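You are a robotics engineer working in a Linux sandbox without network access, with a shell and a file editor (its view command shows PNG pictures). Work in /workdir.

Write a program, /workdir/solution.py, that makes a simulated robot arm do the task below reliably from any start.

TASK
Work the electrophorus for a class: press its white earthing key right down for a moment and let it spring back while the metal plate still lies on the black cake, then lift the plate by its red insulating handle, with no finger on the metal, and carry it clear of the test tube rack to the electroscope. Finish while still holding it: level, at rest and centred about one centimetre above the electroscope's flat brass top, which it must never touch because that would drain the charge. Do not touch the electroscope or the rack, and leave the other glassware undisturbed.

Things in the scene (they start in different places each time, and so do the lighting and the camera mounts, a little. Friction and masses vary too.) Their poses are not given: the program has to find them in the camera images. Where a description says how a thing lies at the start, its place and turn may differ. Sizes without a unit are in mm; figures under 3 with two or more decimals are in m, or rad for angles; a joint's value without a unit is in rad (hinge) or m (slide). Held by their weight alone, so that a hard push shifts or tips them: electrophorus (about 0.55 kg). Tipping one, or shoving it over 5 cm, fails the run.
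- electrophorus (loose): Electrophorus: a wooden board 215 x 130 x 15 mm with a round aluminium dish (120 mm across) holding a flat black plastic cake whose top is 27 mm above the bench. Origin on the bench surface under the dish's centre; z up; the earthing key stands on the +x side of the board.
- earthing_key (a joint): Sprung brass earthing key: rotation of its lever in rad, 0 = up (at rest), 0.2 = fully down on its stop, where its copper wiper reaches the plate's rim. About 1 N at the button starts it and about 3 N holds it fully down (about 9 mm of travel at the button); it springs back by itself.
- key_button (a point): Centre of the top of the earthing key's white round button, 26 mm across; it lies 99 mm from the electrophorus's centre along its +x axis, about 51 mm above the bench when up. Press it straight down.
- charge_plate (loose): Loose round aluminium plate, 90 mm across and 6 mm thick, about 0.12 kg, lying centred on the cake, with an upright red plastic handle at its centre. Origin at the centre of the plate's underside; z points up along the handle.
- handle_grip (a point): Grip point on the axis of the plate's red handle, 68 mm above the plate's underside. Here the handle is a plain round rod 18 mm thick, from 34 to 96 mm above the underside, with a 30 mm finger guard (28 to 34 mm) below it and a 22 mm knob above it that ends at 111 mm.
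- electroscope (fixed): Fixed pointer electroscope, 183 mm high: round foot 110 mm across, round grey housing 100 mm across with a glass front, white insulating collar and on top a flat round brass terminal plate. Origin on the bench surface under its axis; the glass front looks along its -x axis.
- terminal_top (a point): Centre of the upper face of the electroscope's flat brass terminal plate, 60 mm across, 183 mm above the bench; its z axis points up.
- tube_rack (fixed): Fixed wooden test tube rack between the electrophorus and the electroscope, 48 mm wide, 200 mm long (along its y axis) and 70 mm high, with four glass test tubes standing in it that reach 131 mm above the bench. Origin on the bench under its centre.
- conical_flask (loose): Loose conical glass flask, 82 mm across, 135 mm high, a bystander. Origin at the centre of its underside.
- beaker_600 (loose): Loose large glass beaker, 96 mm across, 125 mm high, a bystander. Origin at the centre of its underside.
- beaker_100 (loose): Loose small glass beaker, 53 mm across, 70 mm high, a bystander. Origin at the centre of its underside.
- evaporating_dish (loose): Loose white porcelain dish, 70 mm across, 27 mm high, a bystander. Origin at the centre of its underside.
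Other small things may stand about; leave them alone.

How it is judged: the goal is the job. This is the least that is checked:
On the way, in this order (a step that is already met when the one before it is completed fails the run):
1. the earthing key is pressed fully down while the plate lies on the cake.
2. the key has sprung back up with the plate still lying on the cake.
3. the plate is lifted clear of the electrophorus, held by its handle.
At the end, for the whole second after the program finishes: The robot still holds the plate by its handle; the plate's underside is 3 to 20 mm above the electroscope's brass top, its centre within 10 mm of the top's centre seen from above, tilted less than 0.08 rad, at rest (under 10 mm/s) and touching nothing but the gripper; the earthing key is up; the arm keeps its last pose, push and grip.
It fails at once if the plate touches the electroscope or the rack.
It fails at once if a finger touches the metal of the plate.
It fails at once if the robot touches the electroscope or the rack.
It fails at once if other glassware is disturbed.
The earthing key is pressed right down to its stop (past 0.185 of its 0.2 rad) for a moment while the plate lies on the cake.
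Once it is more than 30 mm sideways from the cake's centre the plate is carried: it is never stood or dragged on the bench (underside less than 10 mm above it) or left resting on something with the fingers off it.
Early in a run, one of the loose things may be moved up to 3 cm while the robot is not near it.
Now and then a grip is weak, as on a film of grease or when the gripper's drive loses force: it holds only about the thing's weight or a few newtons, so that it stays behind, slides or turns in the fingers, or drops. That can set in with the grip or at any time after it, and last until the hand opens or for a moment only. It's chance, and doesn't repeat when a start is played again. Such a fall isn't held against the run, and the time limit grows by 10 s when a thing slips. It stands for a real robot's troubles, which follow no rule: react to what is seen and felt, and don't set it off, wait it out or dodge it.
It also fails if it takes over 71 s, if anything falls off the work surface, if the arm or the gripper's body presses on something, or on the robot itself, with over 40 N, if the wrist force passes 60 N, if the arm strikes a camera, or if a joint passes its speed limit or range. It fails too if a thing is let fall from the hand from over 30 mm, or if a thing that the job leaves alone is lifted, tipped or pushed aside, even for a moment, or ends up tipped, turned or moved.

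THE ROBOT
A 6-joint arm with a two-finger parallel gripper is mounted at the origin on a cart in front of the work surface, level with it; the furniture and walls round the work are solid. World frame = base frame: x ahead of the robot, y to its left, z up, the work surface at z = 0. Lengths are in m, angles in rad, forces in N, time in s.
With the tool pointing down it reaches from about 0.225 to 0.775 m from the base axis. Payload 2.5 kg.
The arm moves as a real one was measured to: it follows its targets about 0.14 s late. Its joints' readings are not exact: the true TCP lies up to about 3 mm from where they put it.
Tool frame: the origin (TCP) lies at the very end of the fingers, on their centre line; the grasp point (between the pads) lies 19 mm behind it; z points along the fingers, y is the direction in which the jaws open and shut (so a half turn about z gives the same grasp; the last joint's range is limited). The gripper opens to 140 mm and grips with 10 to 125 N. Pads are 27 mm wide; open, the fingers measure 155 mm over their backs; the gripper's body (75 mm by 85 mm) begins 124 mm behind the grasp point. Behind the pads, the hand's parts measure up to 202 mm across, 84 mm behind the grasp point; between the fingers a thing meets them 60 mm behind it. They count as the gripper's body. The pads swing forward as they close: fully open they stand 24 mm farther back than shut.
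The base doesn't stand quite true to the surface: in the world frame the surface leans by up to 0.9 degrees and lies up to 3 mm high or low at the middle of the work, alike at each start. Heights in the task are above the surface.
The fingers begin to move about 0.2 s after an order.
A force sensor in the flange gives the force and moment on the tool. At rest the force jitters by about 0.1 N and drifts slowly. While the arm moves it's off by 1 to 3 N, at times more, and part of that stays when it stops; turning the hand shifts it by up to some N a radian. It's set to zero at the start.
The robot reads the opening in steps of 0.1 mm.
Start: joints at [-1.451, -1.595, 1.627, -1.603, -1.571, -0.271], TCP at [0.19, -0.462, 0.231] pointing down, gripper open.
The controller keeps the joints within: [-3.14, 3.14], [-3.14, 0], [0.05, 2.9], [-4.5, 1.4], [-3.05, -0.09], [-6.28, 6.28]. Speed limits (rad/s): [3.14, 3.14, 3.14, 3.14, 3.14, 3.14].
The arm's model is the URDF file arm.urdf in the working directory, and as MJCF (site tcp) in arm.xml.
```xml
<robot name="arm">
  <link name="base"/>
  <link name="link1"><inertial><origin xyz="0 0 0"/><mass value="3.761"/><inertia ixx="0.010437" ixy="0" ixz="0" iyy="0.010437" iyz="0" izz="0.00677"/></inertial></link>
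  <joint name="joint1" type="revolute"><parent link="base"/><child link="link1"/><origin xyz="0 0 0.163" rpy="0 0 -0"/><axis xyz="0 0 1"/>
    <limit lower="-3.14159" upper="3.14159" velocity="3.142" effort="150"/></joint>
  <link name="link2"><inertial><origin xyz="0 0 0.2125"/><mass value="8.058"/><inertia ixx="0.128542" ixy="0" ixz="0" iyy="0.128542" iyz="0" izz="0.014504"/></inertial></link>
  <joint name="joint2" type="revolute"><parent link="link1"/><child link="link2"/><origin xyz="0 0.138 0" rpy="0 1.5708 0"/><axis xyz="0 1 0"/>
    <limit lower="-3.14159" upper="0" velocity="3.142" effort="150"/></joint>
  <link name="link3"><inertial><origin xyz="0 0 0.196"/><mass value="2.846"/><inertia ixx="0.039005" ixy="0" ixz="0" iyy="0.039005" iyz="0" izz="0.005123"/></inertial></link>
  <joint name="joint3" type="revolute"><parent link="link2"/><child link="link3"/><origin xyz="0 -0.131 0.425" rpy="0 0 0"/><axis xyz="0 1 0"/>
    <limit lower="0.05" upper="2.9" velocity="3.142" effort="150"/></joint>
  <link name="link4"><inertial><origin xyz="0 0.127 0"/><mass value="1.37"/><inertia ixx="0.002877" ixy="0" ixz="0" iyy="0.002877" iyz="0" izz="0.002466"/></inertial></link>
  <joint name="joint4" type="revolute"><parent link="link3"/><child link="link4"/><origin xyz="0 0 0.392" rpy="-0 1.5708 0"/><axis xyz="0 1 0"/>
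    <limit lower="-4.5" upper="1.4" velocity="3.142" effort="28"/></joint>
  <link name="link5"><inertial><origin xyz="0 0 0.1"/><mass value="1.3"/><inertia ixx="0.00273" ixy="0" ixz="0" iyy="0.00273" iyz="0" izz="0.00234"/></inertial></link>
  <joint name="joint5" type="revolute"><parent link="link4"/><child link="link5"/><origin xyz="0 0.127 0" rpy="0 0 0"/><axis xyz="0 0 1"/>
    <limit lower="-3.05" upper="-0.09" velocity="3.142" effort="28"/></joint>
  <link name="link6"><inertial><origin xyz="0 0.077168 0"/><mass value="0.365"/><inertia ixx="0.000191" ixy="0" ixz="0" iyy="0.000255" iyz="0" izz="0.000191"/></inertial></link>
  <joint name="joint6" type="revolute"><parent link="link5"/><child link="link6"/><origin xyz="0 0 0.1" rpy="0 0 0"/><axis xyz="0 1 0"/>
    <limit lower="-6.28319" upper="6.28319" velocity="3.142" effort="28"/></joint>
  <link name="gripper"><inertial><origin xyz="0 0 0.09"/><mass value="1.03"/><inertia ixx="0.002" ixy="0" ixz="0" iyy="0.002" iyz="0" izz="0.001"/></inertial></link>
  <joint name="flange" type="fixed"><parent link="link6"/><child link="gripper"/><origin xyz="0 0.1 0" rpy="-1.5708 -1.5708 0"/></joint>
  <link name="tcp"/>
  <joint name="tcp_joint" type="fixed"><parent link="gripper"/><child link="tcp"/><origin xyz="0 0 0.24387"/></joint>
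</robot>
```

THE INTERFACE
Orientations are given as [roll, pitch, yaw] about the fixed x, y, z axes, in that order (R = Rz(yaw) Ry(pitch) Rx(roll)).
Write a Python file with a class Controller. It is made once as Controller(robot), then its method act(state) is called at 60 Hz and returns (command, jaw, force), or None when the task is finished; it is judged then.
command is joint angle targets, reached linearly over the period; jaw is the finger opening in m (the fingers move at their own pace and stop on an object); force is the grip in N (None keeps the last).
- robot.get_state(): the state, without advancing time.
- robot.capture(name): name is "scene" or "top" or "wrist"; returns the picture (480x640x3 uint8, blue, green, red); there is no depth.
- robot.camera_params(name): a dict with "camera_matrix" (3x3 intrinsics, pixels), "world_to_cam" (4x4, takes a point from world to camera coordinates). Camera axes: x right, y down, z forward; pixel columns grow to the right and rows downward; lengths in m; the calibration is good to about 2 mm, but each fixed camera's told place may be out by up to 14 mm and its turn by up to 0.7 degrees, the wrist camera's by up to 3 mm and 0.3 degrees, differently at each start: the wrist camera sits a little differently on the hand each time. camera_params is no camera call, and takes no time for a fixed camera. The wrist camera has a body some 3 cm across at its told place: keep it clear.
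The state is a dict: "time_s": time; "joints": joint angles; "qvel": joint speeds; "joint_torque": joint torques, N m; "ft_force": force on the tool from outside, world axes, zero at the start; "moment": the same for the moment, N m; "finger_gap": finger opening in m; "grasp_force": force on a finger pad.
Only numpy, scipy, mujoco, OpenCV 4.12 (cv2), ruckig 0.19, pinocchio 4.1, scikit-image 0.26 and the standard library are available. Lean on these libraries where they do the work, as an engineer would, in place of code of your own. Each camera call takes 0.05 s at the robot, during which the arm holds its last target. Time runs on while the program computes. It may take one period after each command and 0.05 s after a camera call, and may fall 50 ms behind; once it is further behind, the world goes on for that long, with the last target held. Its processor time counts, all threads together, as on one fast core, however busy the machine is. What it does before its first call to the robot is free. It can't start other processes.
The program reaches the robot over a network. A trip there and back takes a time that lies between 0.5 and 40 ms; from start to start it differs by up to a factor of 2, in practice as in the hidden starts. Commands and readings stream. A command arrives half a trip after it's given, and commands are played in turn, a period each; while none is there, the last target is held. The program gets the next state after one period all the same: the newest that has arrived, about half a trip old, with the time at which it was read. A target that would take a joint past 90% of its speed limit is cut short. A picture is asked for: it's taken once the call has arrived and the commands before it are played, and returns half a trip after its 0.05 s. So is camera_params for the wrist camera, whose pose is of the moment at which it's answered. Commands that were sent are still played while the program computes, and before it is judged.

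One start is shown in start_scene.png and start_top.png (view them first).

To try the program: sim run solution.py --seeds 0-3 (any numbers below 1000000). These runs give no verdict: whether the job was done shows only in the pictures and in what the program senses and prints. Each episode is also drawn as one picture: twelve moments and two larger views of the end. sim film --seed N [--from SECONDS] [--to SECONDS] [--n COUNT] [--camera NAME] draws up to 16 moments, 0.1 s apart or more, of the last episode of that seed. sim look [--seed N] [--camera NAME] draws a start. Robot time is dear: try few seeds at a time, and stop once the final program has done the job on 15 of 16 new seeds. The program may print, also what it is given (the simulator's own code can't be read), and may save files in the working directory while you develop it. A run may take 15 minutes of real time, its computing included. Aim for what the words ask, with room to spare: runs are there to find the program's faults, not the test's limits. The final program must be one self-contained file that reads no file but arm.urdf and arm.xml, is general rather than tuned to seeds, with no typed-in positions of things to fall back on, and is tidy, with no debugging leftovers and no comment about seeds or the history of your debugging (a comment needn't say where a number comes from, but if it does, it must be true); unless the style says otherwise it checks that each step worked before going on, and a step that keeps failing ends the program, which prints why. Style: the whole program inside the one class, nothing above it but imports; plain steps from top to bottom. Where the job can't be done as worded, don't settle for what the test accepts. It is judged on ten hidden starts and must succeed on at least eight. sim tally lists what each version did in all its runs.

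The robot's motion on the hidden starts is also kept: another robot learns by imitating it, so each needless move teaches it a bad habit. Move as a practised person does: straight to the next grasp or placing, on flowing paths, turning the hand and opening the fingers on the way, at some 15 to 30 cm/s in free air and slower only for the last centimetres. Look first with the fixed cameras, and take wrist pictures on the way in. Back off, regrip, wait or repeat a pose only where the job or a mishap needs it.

View /workdir/start_scene.png

View /workdir/start_top.png

```bash
cd /workdir; ls -la; cat arm.xml; sim --help; sim run --help; sim look --help; sim film --help; nproc
```

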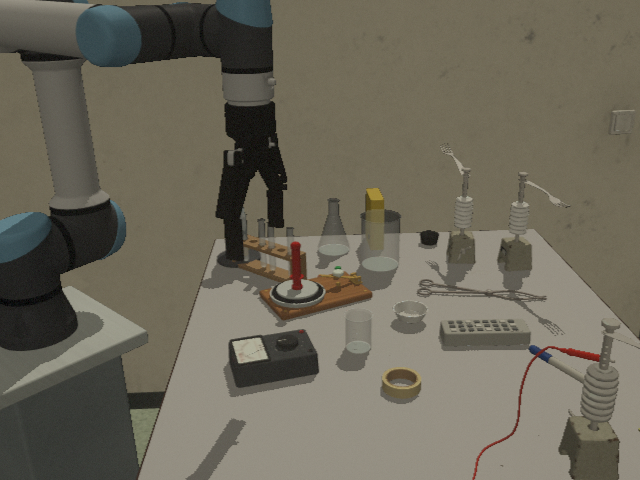

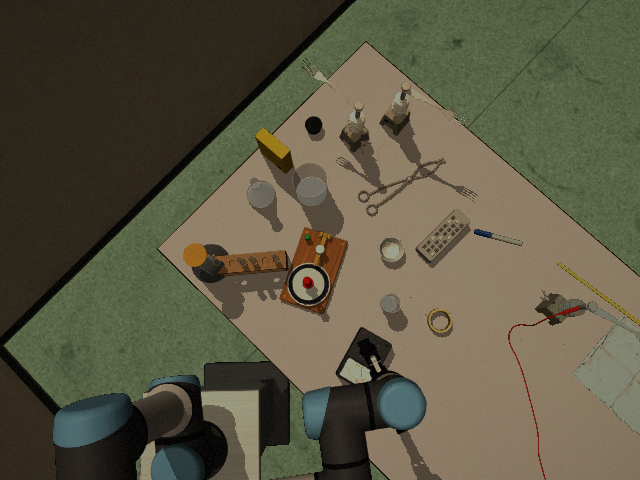

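```text
total 936
drwxr-xr-x  3 agent agent   4096 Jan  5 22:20 .
drwxr-xr-x 23 root  root    4096 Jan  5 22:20 ..
-rw-r--r--  1 agent agent   2854 Jan  1  1970 arm.urdf
-rw-r--r--  1 agent agent   1910 Jan  1  1970 arm.xml
drwxr-xr-x  2 agent agent   4096 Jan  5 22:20 pics
-rw-r--r--  1 agent agent 431471 Jan  1  1970 start_scene.png
-rw-r--r--  1 agent agent 502776 Jan  1  1970 start_top.png
<mujoco model="arm">
  <compiler angle="radian" eulerseq="XYZ"/>
  <worldbody>
    <body name="link1" pos="0 0 0.163" euler="0 0 -0">
      <joint name="joint1" axis="0 0 1" range="-3.14159 3.14159" armature="2.92"/>
      <inertial pos="0 0 0" mass="3.761" fullinertia="0.010437 0.010437 0.00677 0 0 0"/>
      <body name="link2" pos="0 0.138 0" euler="0 1.5708 0">
        <joint name="joint2" axis="0 1 0" range="-3.14159 0" armature="2.93"/>
        <inertial pos="0 0 0.2125" mass="8.058" fullinertia="0.128542 0.128542 0.014504 0 0 0"/>
        <body name="link3" pos="0 -0.131 0.425" euler="0 0 0">
          <joint name="joint3" axis="0 1 0" range="0.05 2.9" armature="2.59"/>
          <inertial pos="0 0 0.196" mass="2.846" fullinertia="0.039005 0.039005 0.005123 0 0 0"/>
          <body name="link4" pos="0 0 0.392" euler="-0 1.5708 0">
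            <joint name="joint4" axis="0 1 0" range="-4.5 1.4" armature="0.304"/>
            <inertial pos="0 0.127 0" mass="1.37" fullinertia="0.002877 0.002877 0.002466 0 0 0"/>
            <body name="link5" pos="0 0.127 0" euler="0 0 0">
              <joint name="joint5" axis="0 0 1" range="-3.05 -0.09" armature="0.299"/>
              <inertial pos="0 0 0.1" mass="1.3" fullinertia="0.00273 0.00273 0.00234 0 0 0"/>
              <body name="link6" pos="0 0 0.1" euler="0 0 0">
                <joint name="joint6" axis="0 1 0" range="-6.28319 6.28319" armature="0.292"/>
                <inertial pos="0 0.077168 0" mass="0.365" fullinertia="0.000191 0.000255 0.000191 0 0 0"/>
                <body name="gripper" pos="0 0.1 0" euler="-1.5708 -1.5708 0">
                  <inertial pos="0 0 0.090" mass="1.03" diaginertia="0.002 0.002 0.001"/>
                  <site name="tcp" pos="0 0 0.24387"/>
                </body>
              </body>
            </body>
          </body>
        </body>
      </body>
    </body>
  </worldbody>
</mujoco>usage: sim [-h] {run,look,film,tally} ...

positional arguments:
  {run,look,film,tally}

options:
  -h, --help            show this help message and exit
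usage: sim run [-h] [--seeds SEEDS] [--film] program

positional arguments:
  program

options:
  -h, --help     show this help message and exit
  --seeds SEEDS
  --film
usage: sim look [-h] [--seed SEED] [--camera CAMERA]

options:
  -h, --help       show this help message and exit
  --seed SEED
  --camera CAMERA
usage: sim film [-h] [--seed SEED] [--from START] [--to STOP] [--n N]
                [--camera CAMERA]

options:
  -h, --help       show this help message and exit
  --seed SEED
  --from START
  --to STOP
  --n N
  --camera CAMERA
4
```

```bash
cd /workdir; for s in 1 2 3 4 5 6 7 8; do sim look --seed $s --camera top; done; sim look --seed 1 --camera wrist; sim look --seed 1; ls pics
```

```text
picture: /workdir/pics/look_1.png
picture: /workdir/pics/look_2.png
picture: /workdir/pics/look_3.png
picture: /workdir/pics/look_4.png
picture: /workdir/pics/look_5.png
picture: /workdir/pics/look_6.png
picture: /workdir/pics/look_7.png
picture: /workdir/pics/look_8.png
picture: /workdir/pics/look_9.png
picture: /workdir/pics/look_10.png
look_1.png
look_10.png
look_2.png
look_3.png
look_4.png
look_5.png
look_6.png
look_7.png
look_8.png
look_9.png
```

```bash
cd /workdir; python3 -c "
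import cv2,numpy as np
I=[cv2.imread(f'pics/look_{i}.png') for i in range(1,11)]
print([i.shape for i in I])
cv2.imwrite('m.png',np.vstack([np.hstack(I[0:3]),np.hstack(I[3:6]),np.hstack(I[6:9])]))"
```

View /workdir/m.png

View /workdir/pics/look_10.png

```text
[(480, 640, 3), (480, 640, 3), (480, 640, 3), (480, 640, 3), (480, 640, 3), (480, 640, 3), (480, 640, 3), (480, 640, 3), (480, 640, 3), (480, 640, 3)]
```

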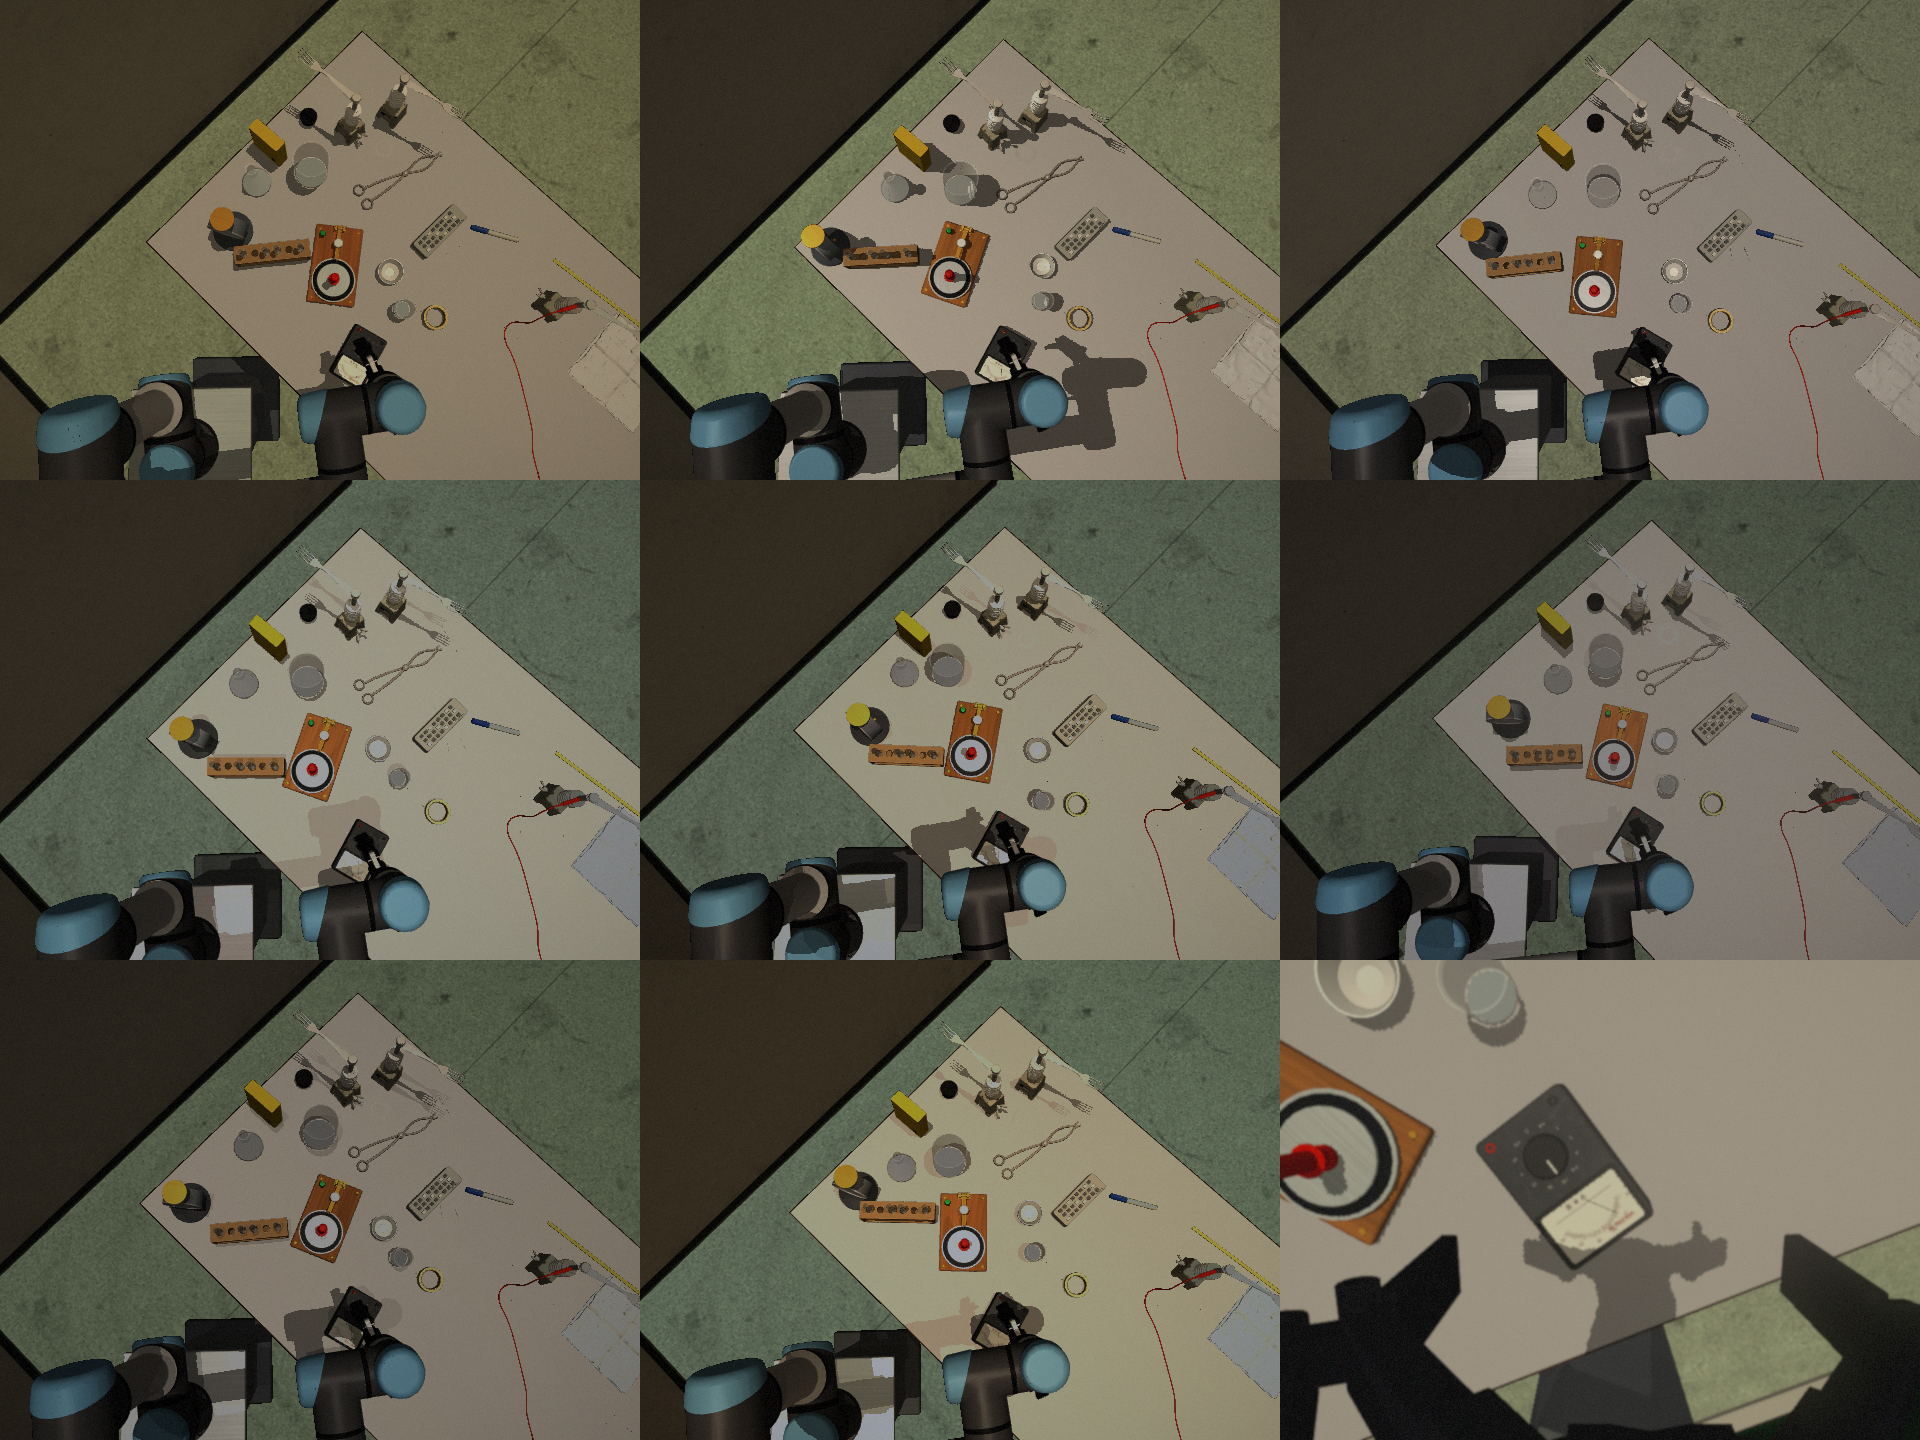

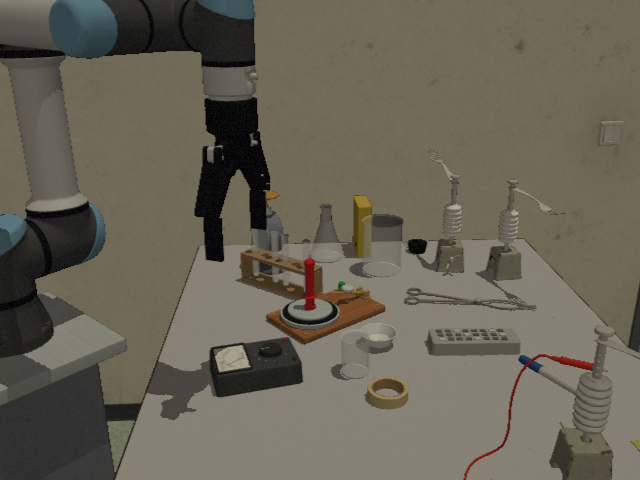

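```bash
cd /workdir; mkdir -p d; cat > p0.py <<'E'
import numpy as np, cv2, mujoco, pickle, time
class Controller:
    def __init__(s, robot):
        s.r=robot
        m=mujoco.MjModel.from_xml_path('arm.xml'); d=mujoco.MjData(m)
        st=robot.get_state(); print(st)
        d.qpos[:]=st['joints']; mujoco.mj_kinematics(m,d)
        T=np.eye(4); T[:3,:3]=d.site_xmat[0].reshape(3,3); T[:3,3]=d.site_xpos[0]
        np.set_printoptions(precision=4,suppress=True)
        print(T); o={}
        for n in ('top','scene','wrist'):
            im=robot.capture(n); p=robot.camera_params(n); o[n]=(im,p)
            print(n,p['camera_matrix'],np.linalg.inv(p['world_to_cam']),robot.get_state()['time_s'])
        print(np.linalg.inv(T)@np.linalg.inv(p['world_to_cam']))
        pickle.dump(o,open('d/p0.pkl','wb'))
    def act(s,st):
        print(st['time_s'])
        return None
E
sim run p0.py --seeds 1; ls d
```

```text
seed 1: ran (1.51 s)
  peaks (forces smoothed over 0.04 s; joint_speed as a share of its limit): {'wrist_N': 0.02, 'joint_speed': 0.0}
  printed:
    {'time_s': 0.0, 'joints': array([-1.451292, -1.594488,  1.627212, -1.603524, -1.570788, -0.271284]), 'qvel': array([ 2.83348787e-04,  4.47021589e-04, -1.45380289e-04, -8.64667148e-04,
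            1.36773255e-03,  3.84546053e-05]), 'joint_torque': array([-3.29326596e-01, -2.24021849e+01, -2.37152679e+01, -2.65205999e+00,
           -1.02143530e-02,  7.73100985e-03]), 'ft_force': array([0., 0., 0.]), 'moment': array([0.01365774, 0.00910464, 0.00514639]), 'grasp_force': 0.0, 'finger_gap': 0.140052}
    [[ 0.3809 -0.9246  0.      0.1905]
     [-0.9246 -0.3809  0.     -0.4623]
     [-0.     -0.     -1.      0.2312]
     [ 0.      0.      0.      1.    ]]
    top [[518.0422   0.     316.459 ]
     [  0.     518.0422 239.5071]
     [  0.       0.       1.    ]] [[-0.0188 -0.9884  0.1505  0.3176]
     [-0.9998  0.0202  0.0078 -0.3353]
     [-0.0108 -0.1503 -0.9886  1.4135]
     [ 0.      0.      0.      1.    ]] 0.0583
    scene [[642.75     0.     329.8095]
     [  0.     642.75   240.5985]
     [  0.       0.       1.    ]] [[ 0.6668 -0.2573  0.6994 -0.4044]
     [-0.7452 -0.2214  0.629  -1.1934]
     [-0.007  -0.9406 -0.3394  0.5933]
     [ 0.      0.      0.      1.    ]] 0.1167
    wrist [[481.7841   0.     318.3582]
     [  0.     481.7841 241.0284]
     [  0.       0.       1.    ]] [[-0.9248 -0.3725 -0.0779  0.2256]
     [-0.3806  0.9048  0.1909 -0.5211]
     [-0.0006  0.2062 -0.9785  0.4556]
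     [ 0.      0.      0.      1.    ]] 0.2
    [[-0.0004 -0.9785 -0.2062  0.0678]
     [ 1.     -0.0003 -0.0007 -0.01  ]
     [ 0.0006 -0.2062  0.9785 -0.2244]
     [ 0.      0.      0.      1.    ]]
    0.2
1 run
p0.pkl
```

```bash
cd /workdir; python3 -c "
import cv2,numpy as np
I=[cv2.resize(cv2.imread(f'pics/look_{i}.png')[195:330,150:380],None,fx=4,fy=4,interpolation=cv2.INTER_CUBIC) for i in (1,2,4,5,6,8)]
cv2.imwrite('m.png',np.vstack([np.hstack(I[0:2]),np.hstack(I[2:4]),np.hstack(I[4:6])]))
import pickle
o=pickle.load(open('d/p0.pkl','rb'))
cv2.imwrite('m2.png',np.hstack([o[n][0] for n in o]))
p=o['top'][1];T=np.linalg.inv(p['world_to_cam'])
for u,v,z in((334,277,.13),(338,242.5,.051),(222,219,.183)):
    d=T[:3,:3]@np.linalg.solve(p['camera_matrix'],[u,v,1]);print(T[:3,3]+d*(z-T[2,3])/d[2])
"
```

View /workdir/m.png

View /workdir/m2.png

```text
[ 0.41815537 -0.3668382   0.13      ]
[ 0.51581892 -0.38158964  0.051     ]
[ 0.55984404 -0.09774799  0.183     ]
```

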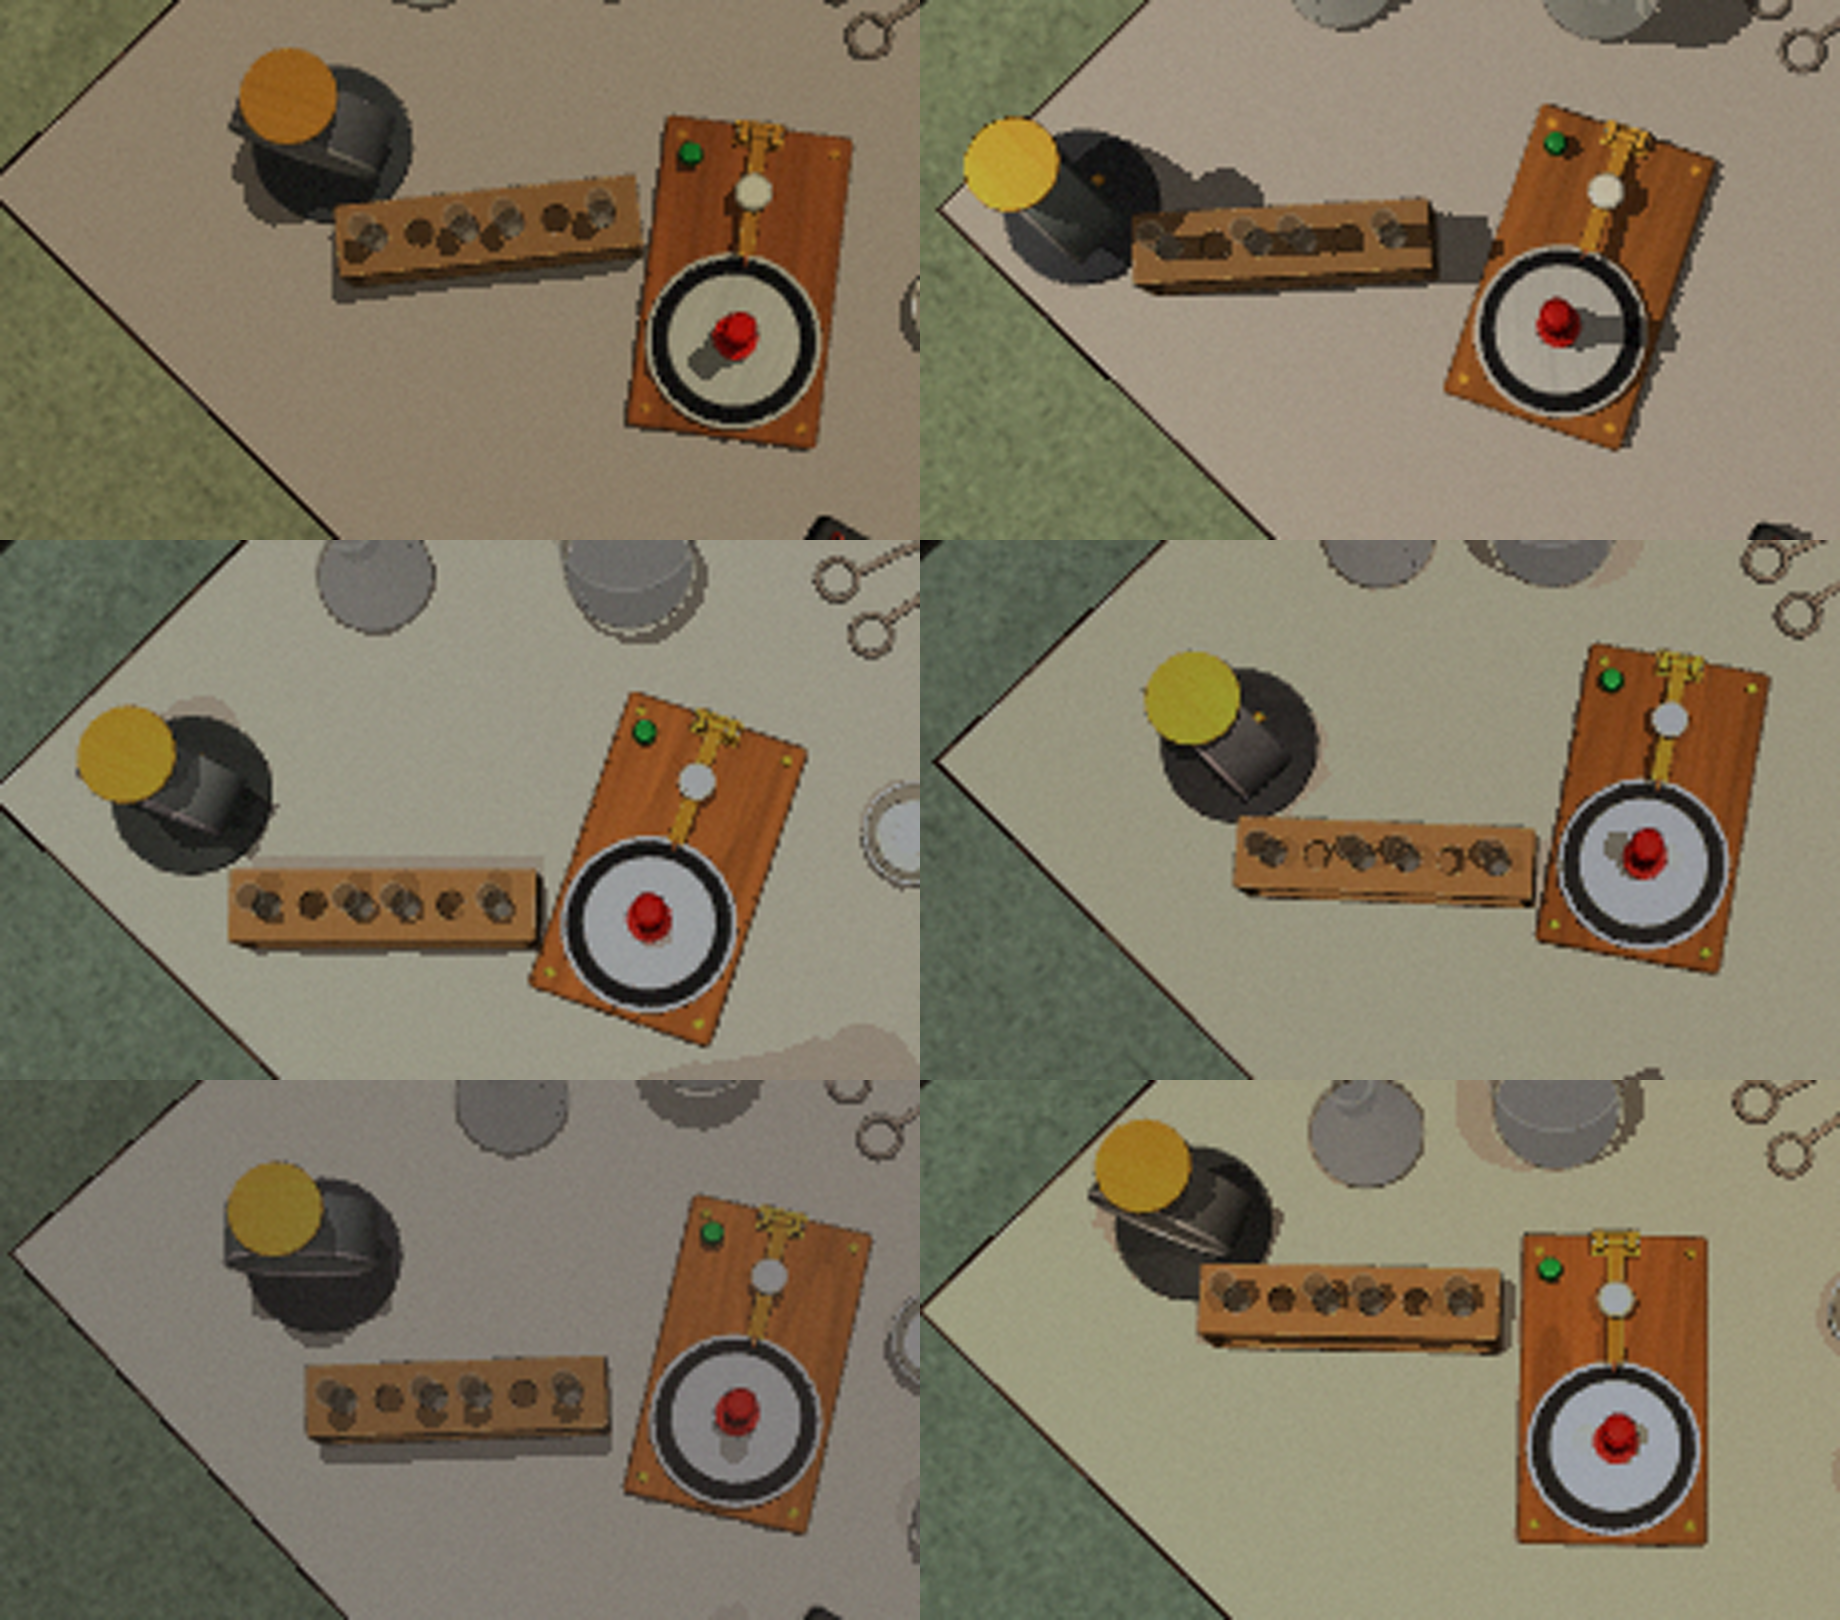

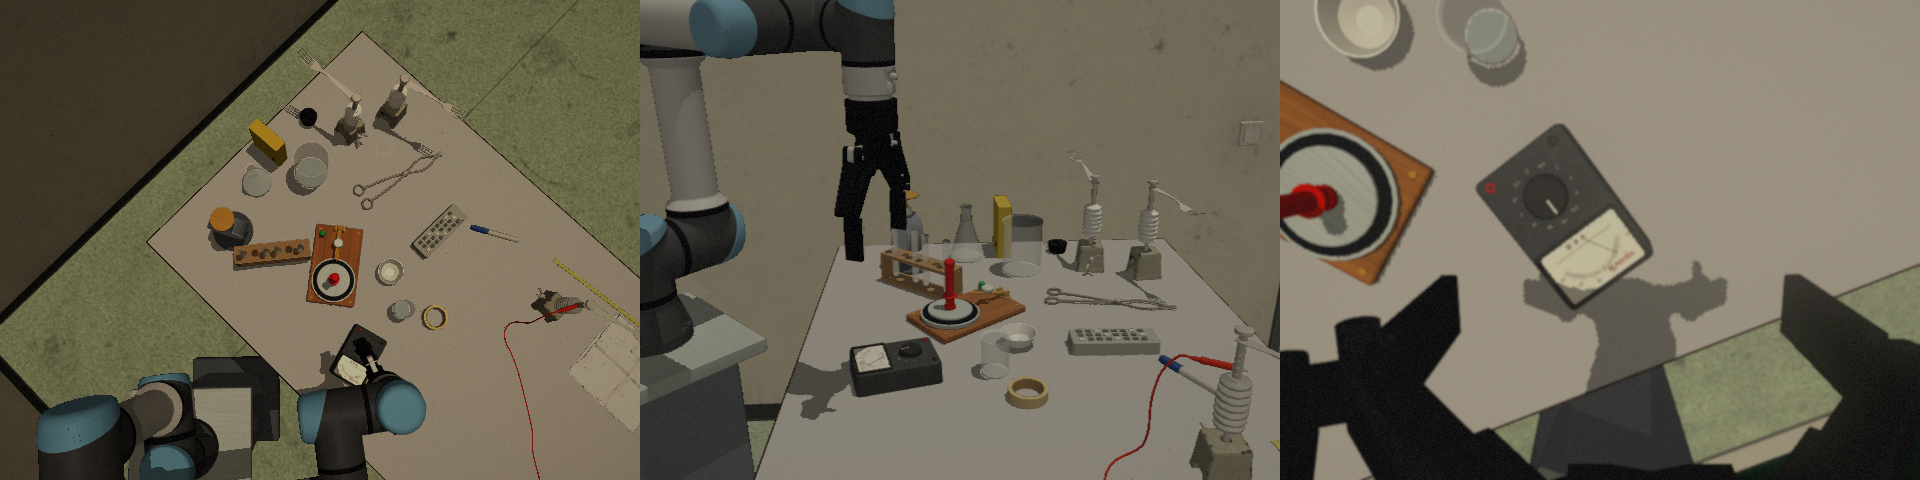

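```bash
cd /workdir; cat > pb.txt <<'E'
import numpy as np, cv2, mujoco, pickle, ruckig
from scipy.spatial.transform import Rotation
class Controller:
    def __init__(s, robot):
        s.r=robot
        s.m=mujoco.MjModel.from_xml_path('arm.xml'); s.d=mujoco.MjData(s.m)
        s.st=robot.get_state(); s.q=s.st['joints'].copy()
        T=s.fk(s.q); p=robot.camera_params('wrist')
        s.o=dict(K=p['camera_matrix'],X=np.linalg.inv(T)@np.linalg.inv(p['world_to_cam']),log=[],pics=[])
        s.otg=ruckig.Ruckig(4,1/60); s.i=ruckig.InputParameter(4); s.out=ruckig.OutputParameter(4)
        s.i.current_position=[*T[:3,3],np.arctan2(T[1,0],T[0,0])]
        s.i.max_acceleration=[.8,.8,.8,3]; s.i.max_jerk=[5,5,5,20]
        s.jaw=0; s.f=40; s.g=s.job()
    def fk(s,q):
        s.d.qpos[:]=q; mujoco.mj_kinematics(s.m,s.d); mujoco.mj_comPos(s.m,s.d)
        T=np.eye(4); T[:3,:3]=s.d.site_xmat[0].reshape(3,3); T[:3,3]=s.d.site_xpos[0]; return T
    def ik(s,p):
        R=Rotation.from_euler('xyz',[np.pi,0,p[3]]).as_matrix(); J=np.zeros((6,6))
        for _ in range(3):
            T=s.fk(s.q); mujoco.mj_jacSite(s.m,s.d,J[:3],J[3:],0)
            s.q=s.q+np.linalg.solve(J,np.r_[p[:3]-T[:3,3],Rotation.from_matrix(R@T[:3,:3].T).as_rotvec()])
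    def pic(s,tag,n='wrist',par=False):
        a=s.r.get_state(); im=s.r.capture(n); b=s.r.get_state()
        s.o['pics'].append(dict(tag=tag,im=im,a=a,b=b,p=s.r.camera_params(n) if par else None))
    def go(s,p,v=.25,every=0,stop=None):
        s.i.target_position=list(p); s.i.max_velocity=[v,v,v,1.2]; k=0
        while True:
            r=s.otg.update(s.i,s.out); s.out.pass_to_input(s.i); s.ik(np.array(s.i.current_position)); yield
            k+=1
            if every and k%every==0: s.pic('mv')
            if stop and stop(): s.i.current_velocity=[0]*4; return
            if r!=ruckig.Result.Working: return
    def wait(s,t):
        for _ in range(int(t*60)): yield
    def act(s,st):
        s.st=st
        try: next(s.g)
        except StopIteration:
            pickle.dump(s.o,open(s.name,'wb')); return None
        s.o['log'].append(dict(st,cmd=np.array(s.i.current_position),tcp=s.fk(st['joints'])[:3,3]))
        return s.q,s.jaw,s.f
E
cat pb.txt > p1.py; cat >> p1.py <<'E'
    name='d/p1.pkl'
    def job(s):
        for p in ([.516,-.382,.17,-.15],[.516,-.382,.09,-.15],[.516,-.382,.26,-.15],[.46,-.28,.26,-.15],[.51,-.19,.26,-.15],[.56,-.098,.26,-.15]):
            yield from s.go(p,every=25); yield from s.wait(.4); s.pic('rest',par=True)
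E
sim run p1.py --seeds 1
cat > mont.py <<'E'
import pickle,sys,cv2,numpy as np
o=pickle.load(open(sys.argv[1],'rb')); I=[]
for k,p in enumerate(o['pics']):
    im=p['im'].copy(); cv2.putText(im,f"{k} {p['tag']}",(5,25),0,.8,(0,255,255),2); I.append(im); print(k,p['tag'],p['a']['time_s'],p['b']['time_s'])
n=4 if len(I)>9 else 3
while len(I)%n: I.append(0*I[0])
M=np.vstack([np.hstack(I[i:i+n]) for i in range(0,len(I),n)])
cv2.imwrite('m.png',cv2.resize(M,None,fx=3/n,fy=3/n,interpolation=cv2.INTER_AREA))
E
python3 mont.py d/p1.pkl
```

View /workdir/m.png

```text
seed 1: ran (11.47 s, 0.06 s of it while the program computed)
  peaks (forces smoothed over 0.04 s; joint_speed as a share of its limit): {'wrist_N': 1.86, 'joint_speed': 0.19}
seed 1 drawn, picture: /workdir/pics/film_2_1.png
1 run
0 mv 0.425 0.4917
1 mv 0.9083 0.975
2 mv 1.3917 1.4583
3 mv 1.875 1.9417
4 rest 2.4583 2.525
5 mv 2.95 3.0167
6 rest 3.8167 3.8833
7 mv 4.3083 4.375
8 mv 4.7917 4.8583
9 rest 5.5917 5.6583
10 mv 6.0917 6.15
11 mv 6.5667 6.6333
12 rest 7.1 7.1667
13 mv 7.5917 7.6583
14 mv 8.075 8.1417
15 rest 8.5583 8.625
16 mv 9.0583 9.1167
17 mv 9.5333 9.6
18 rest 10.0333 10.1
```

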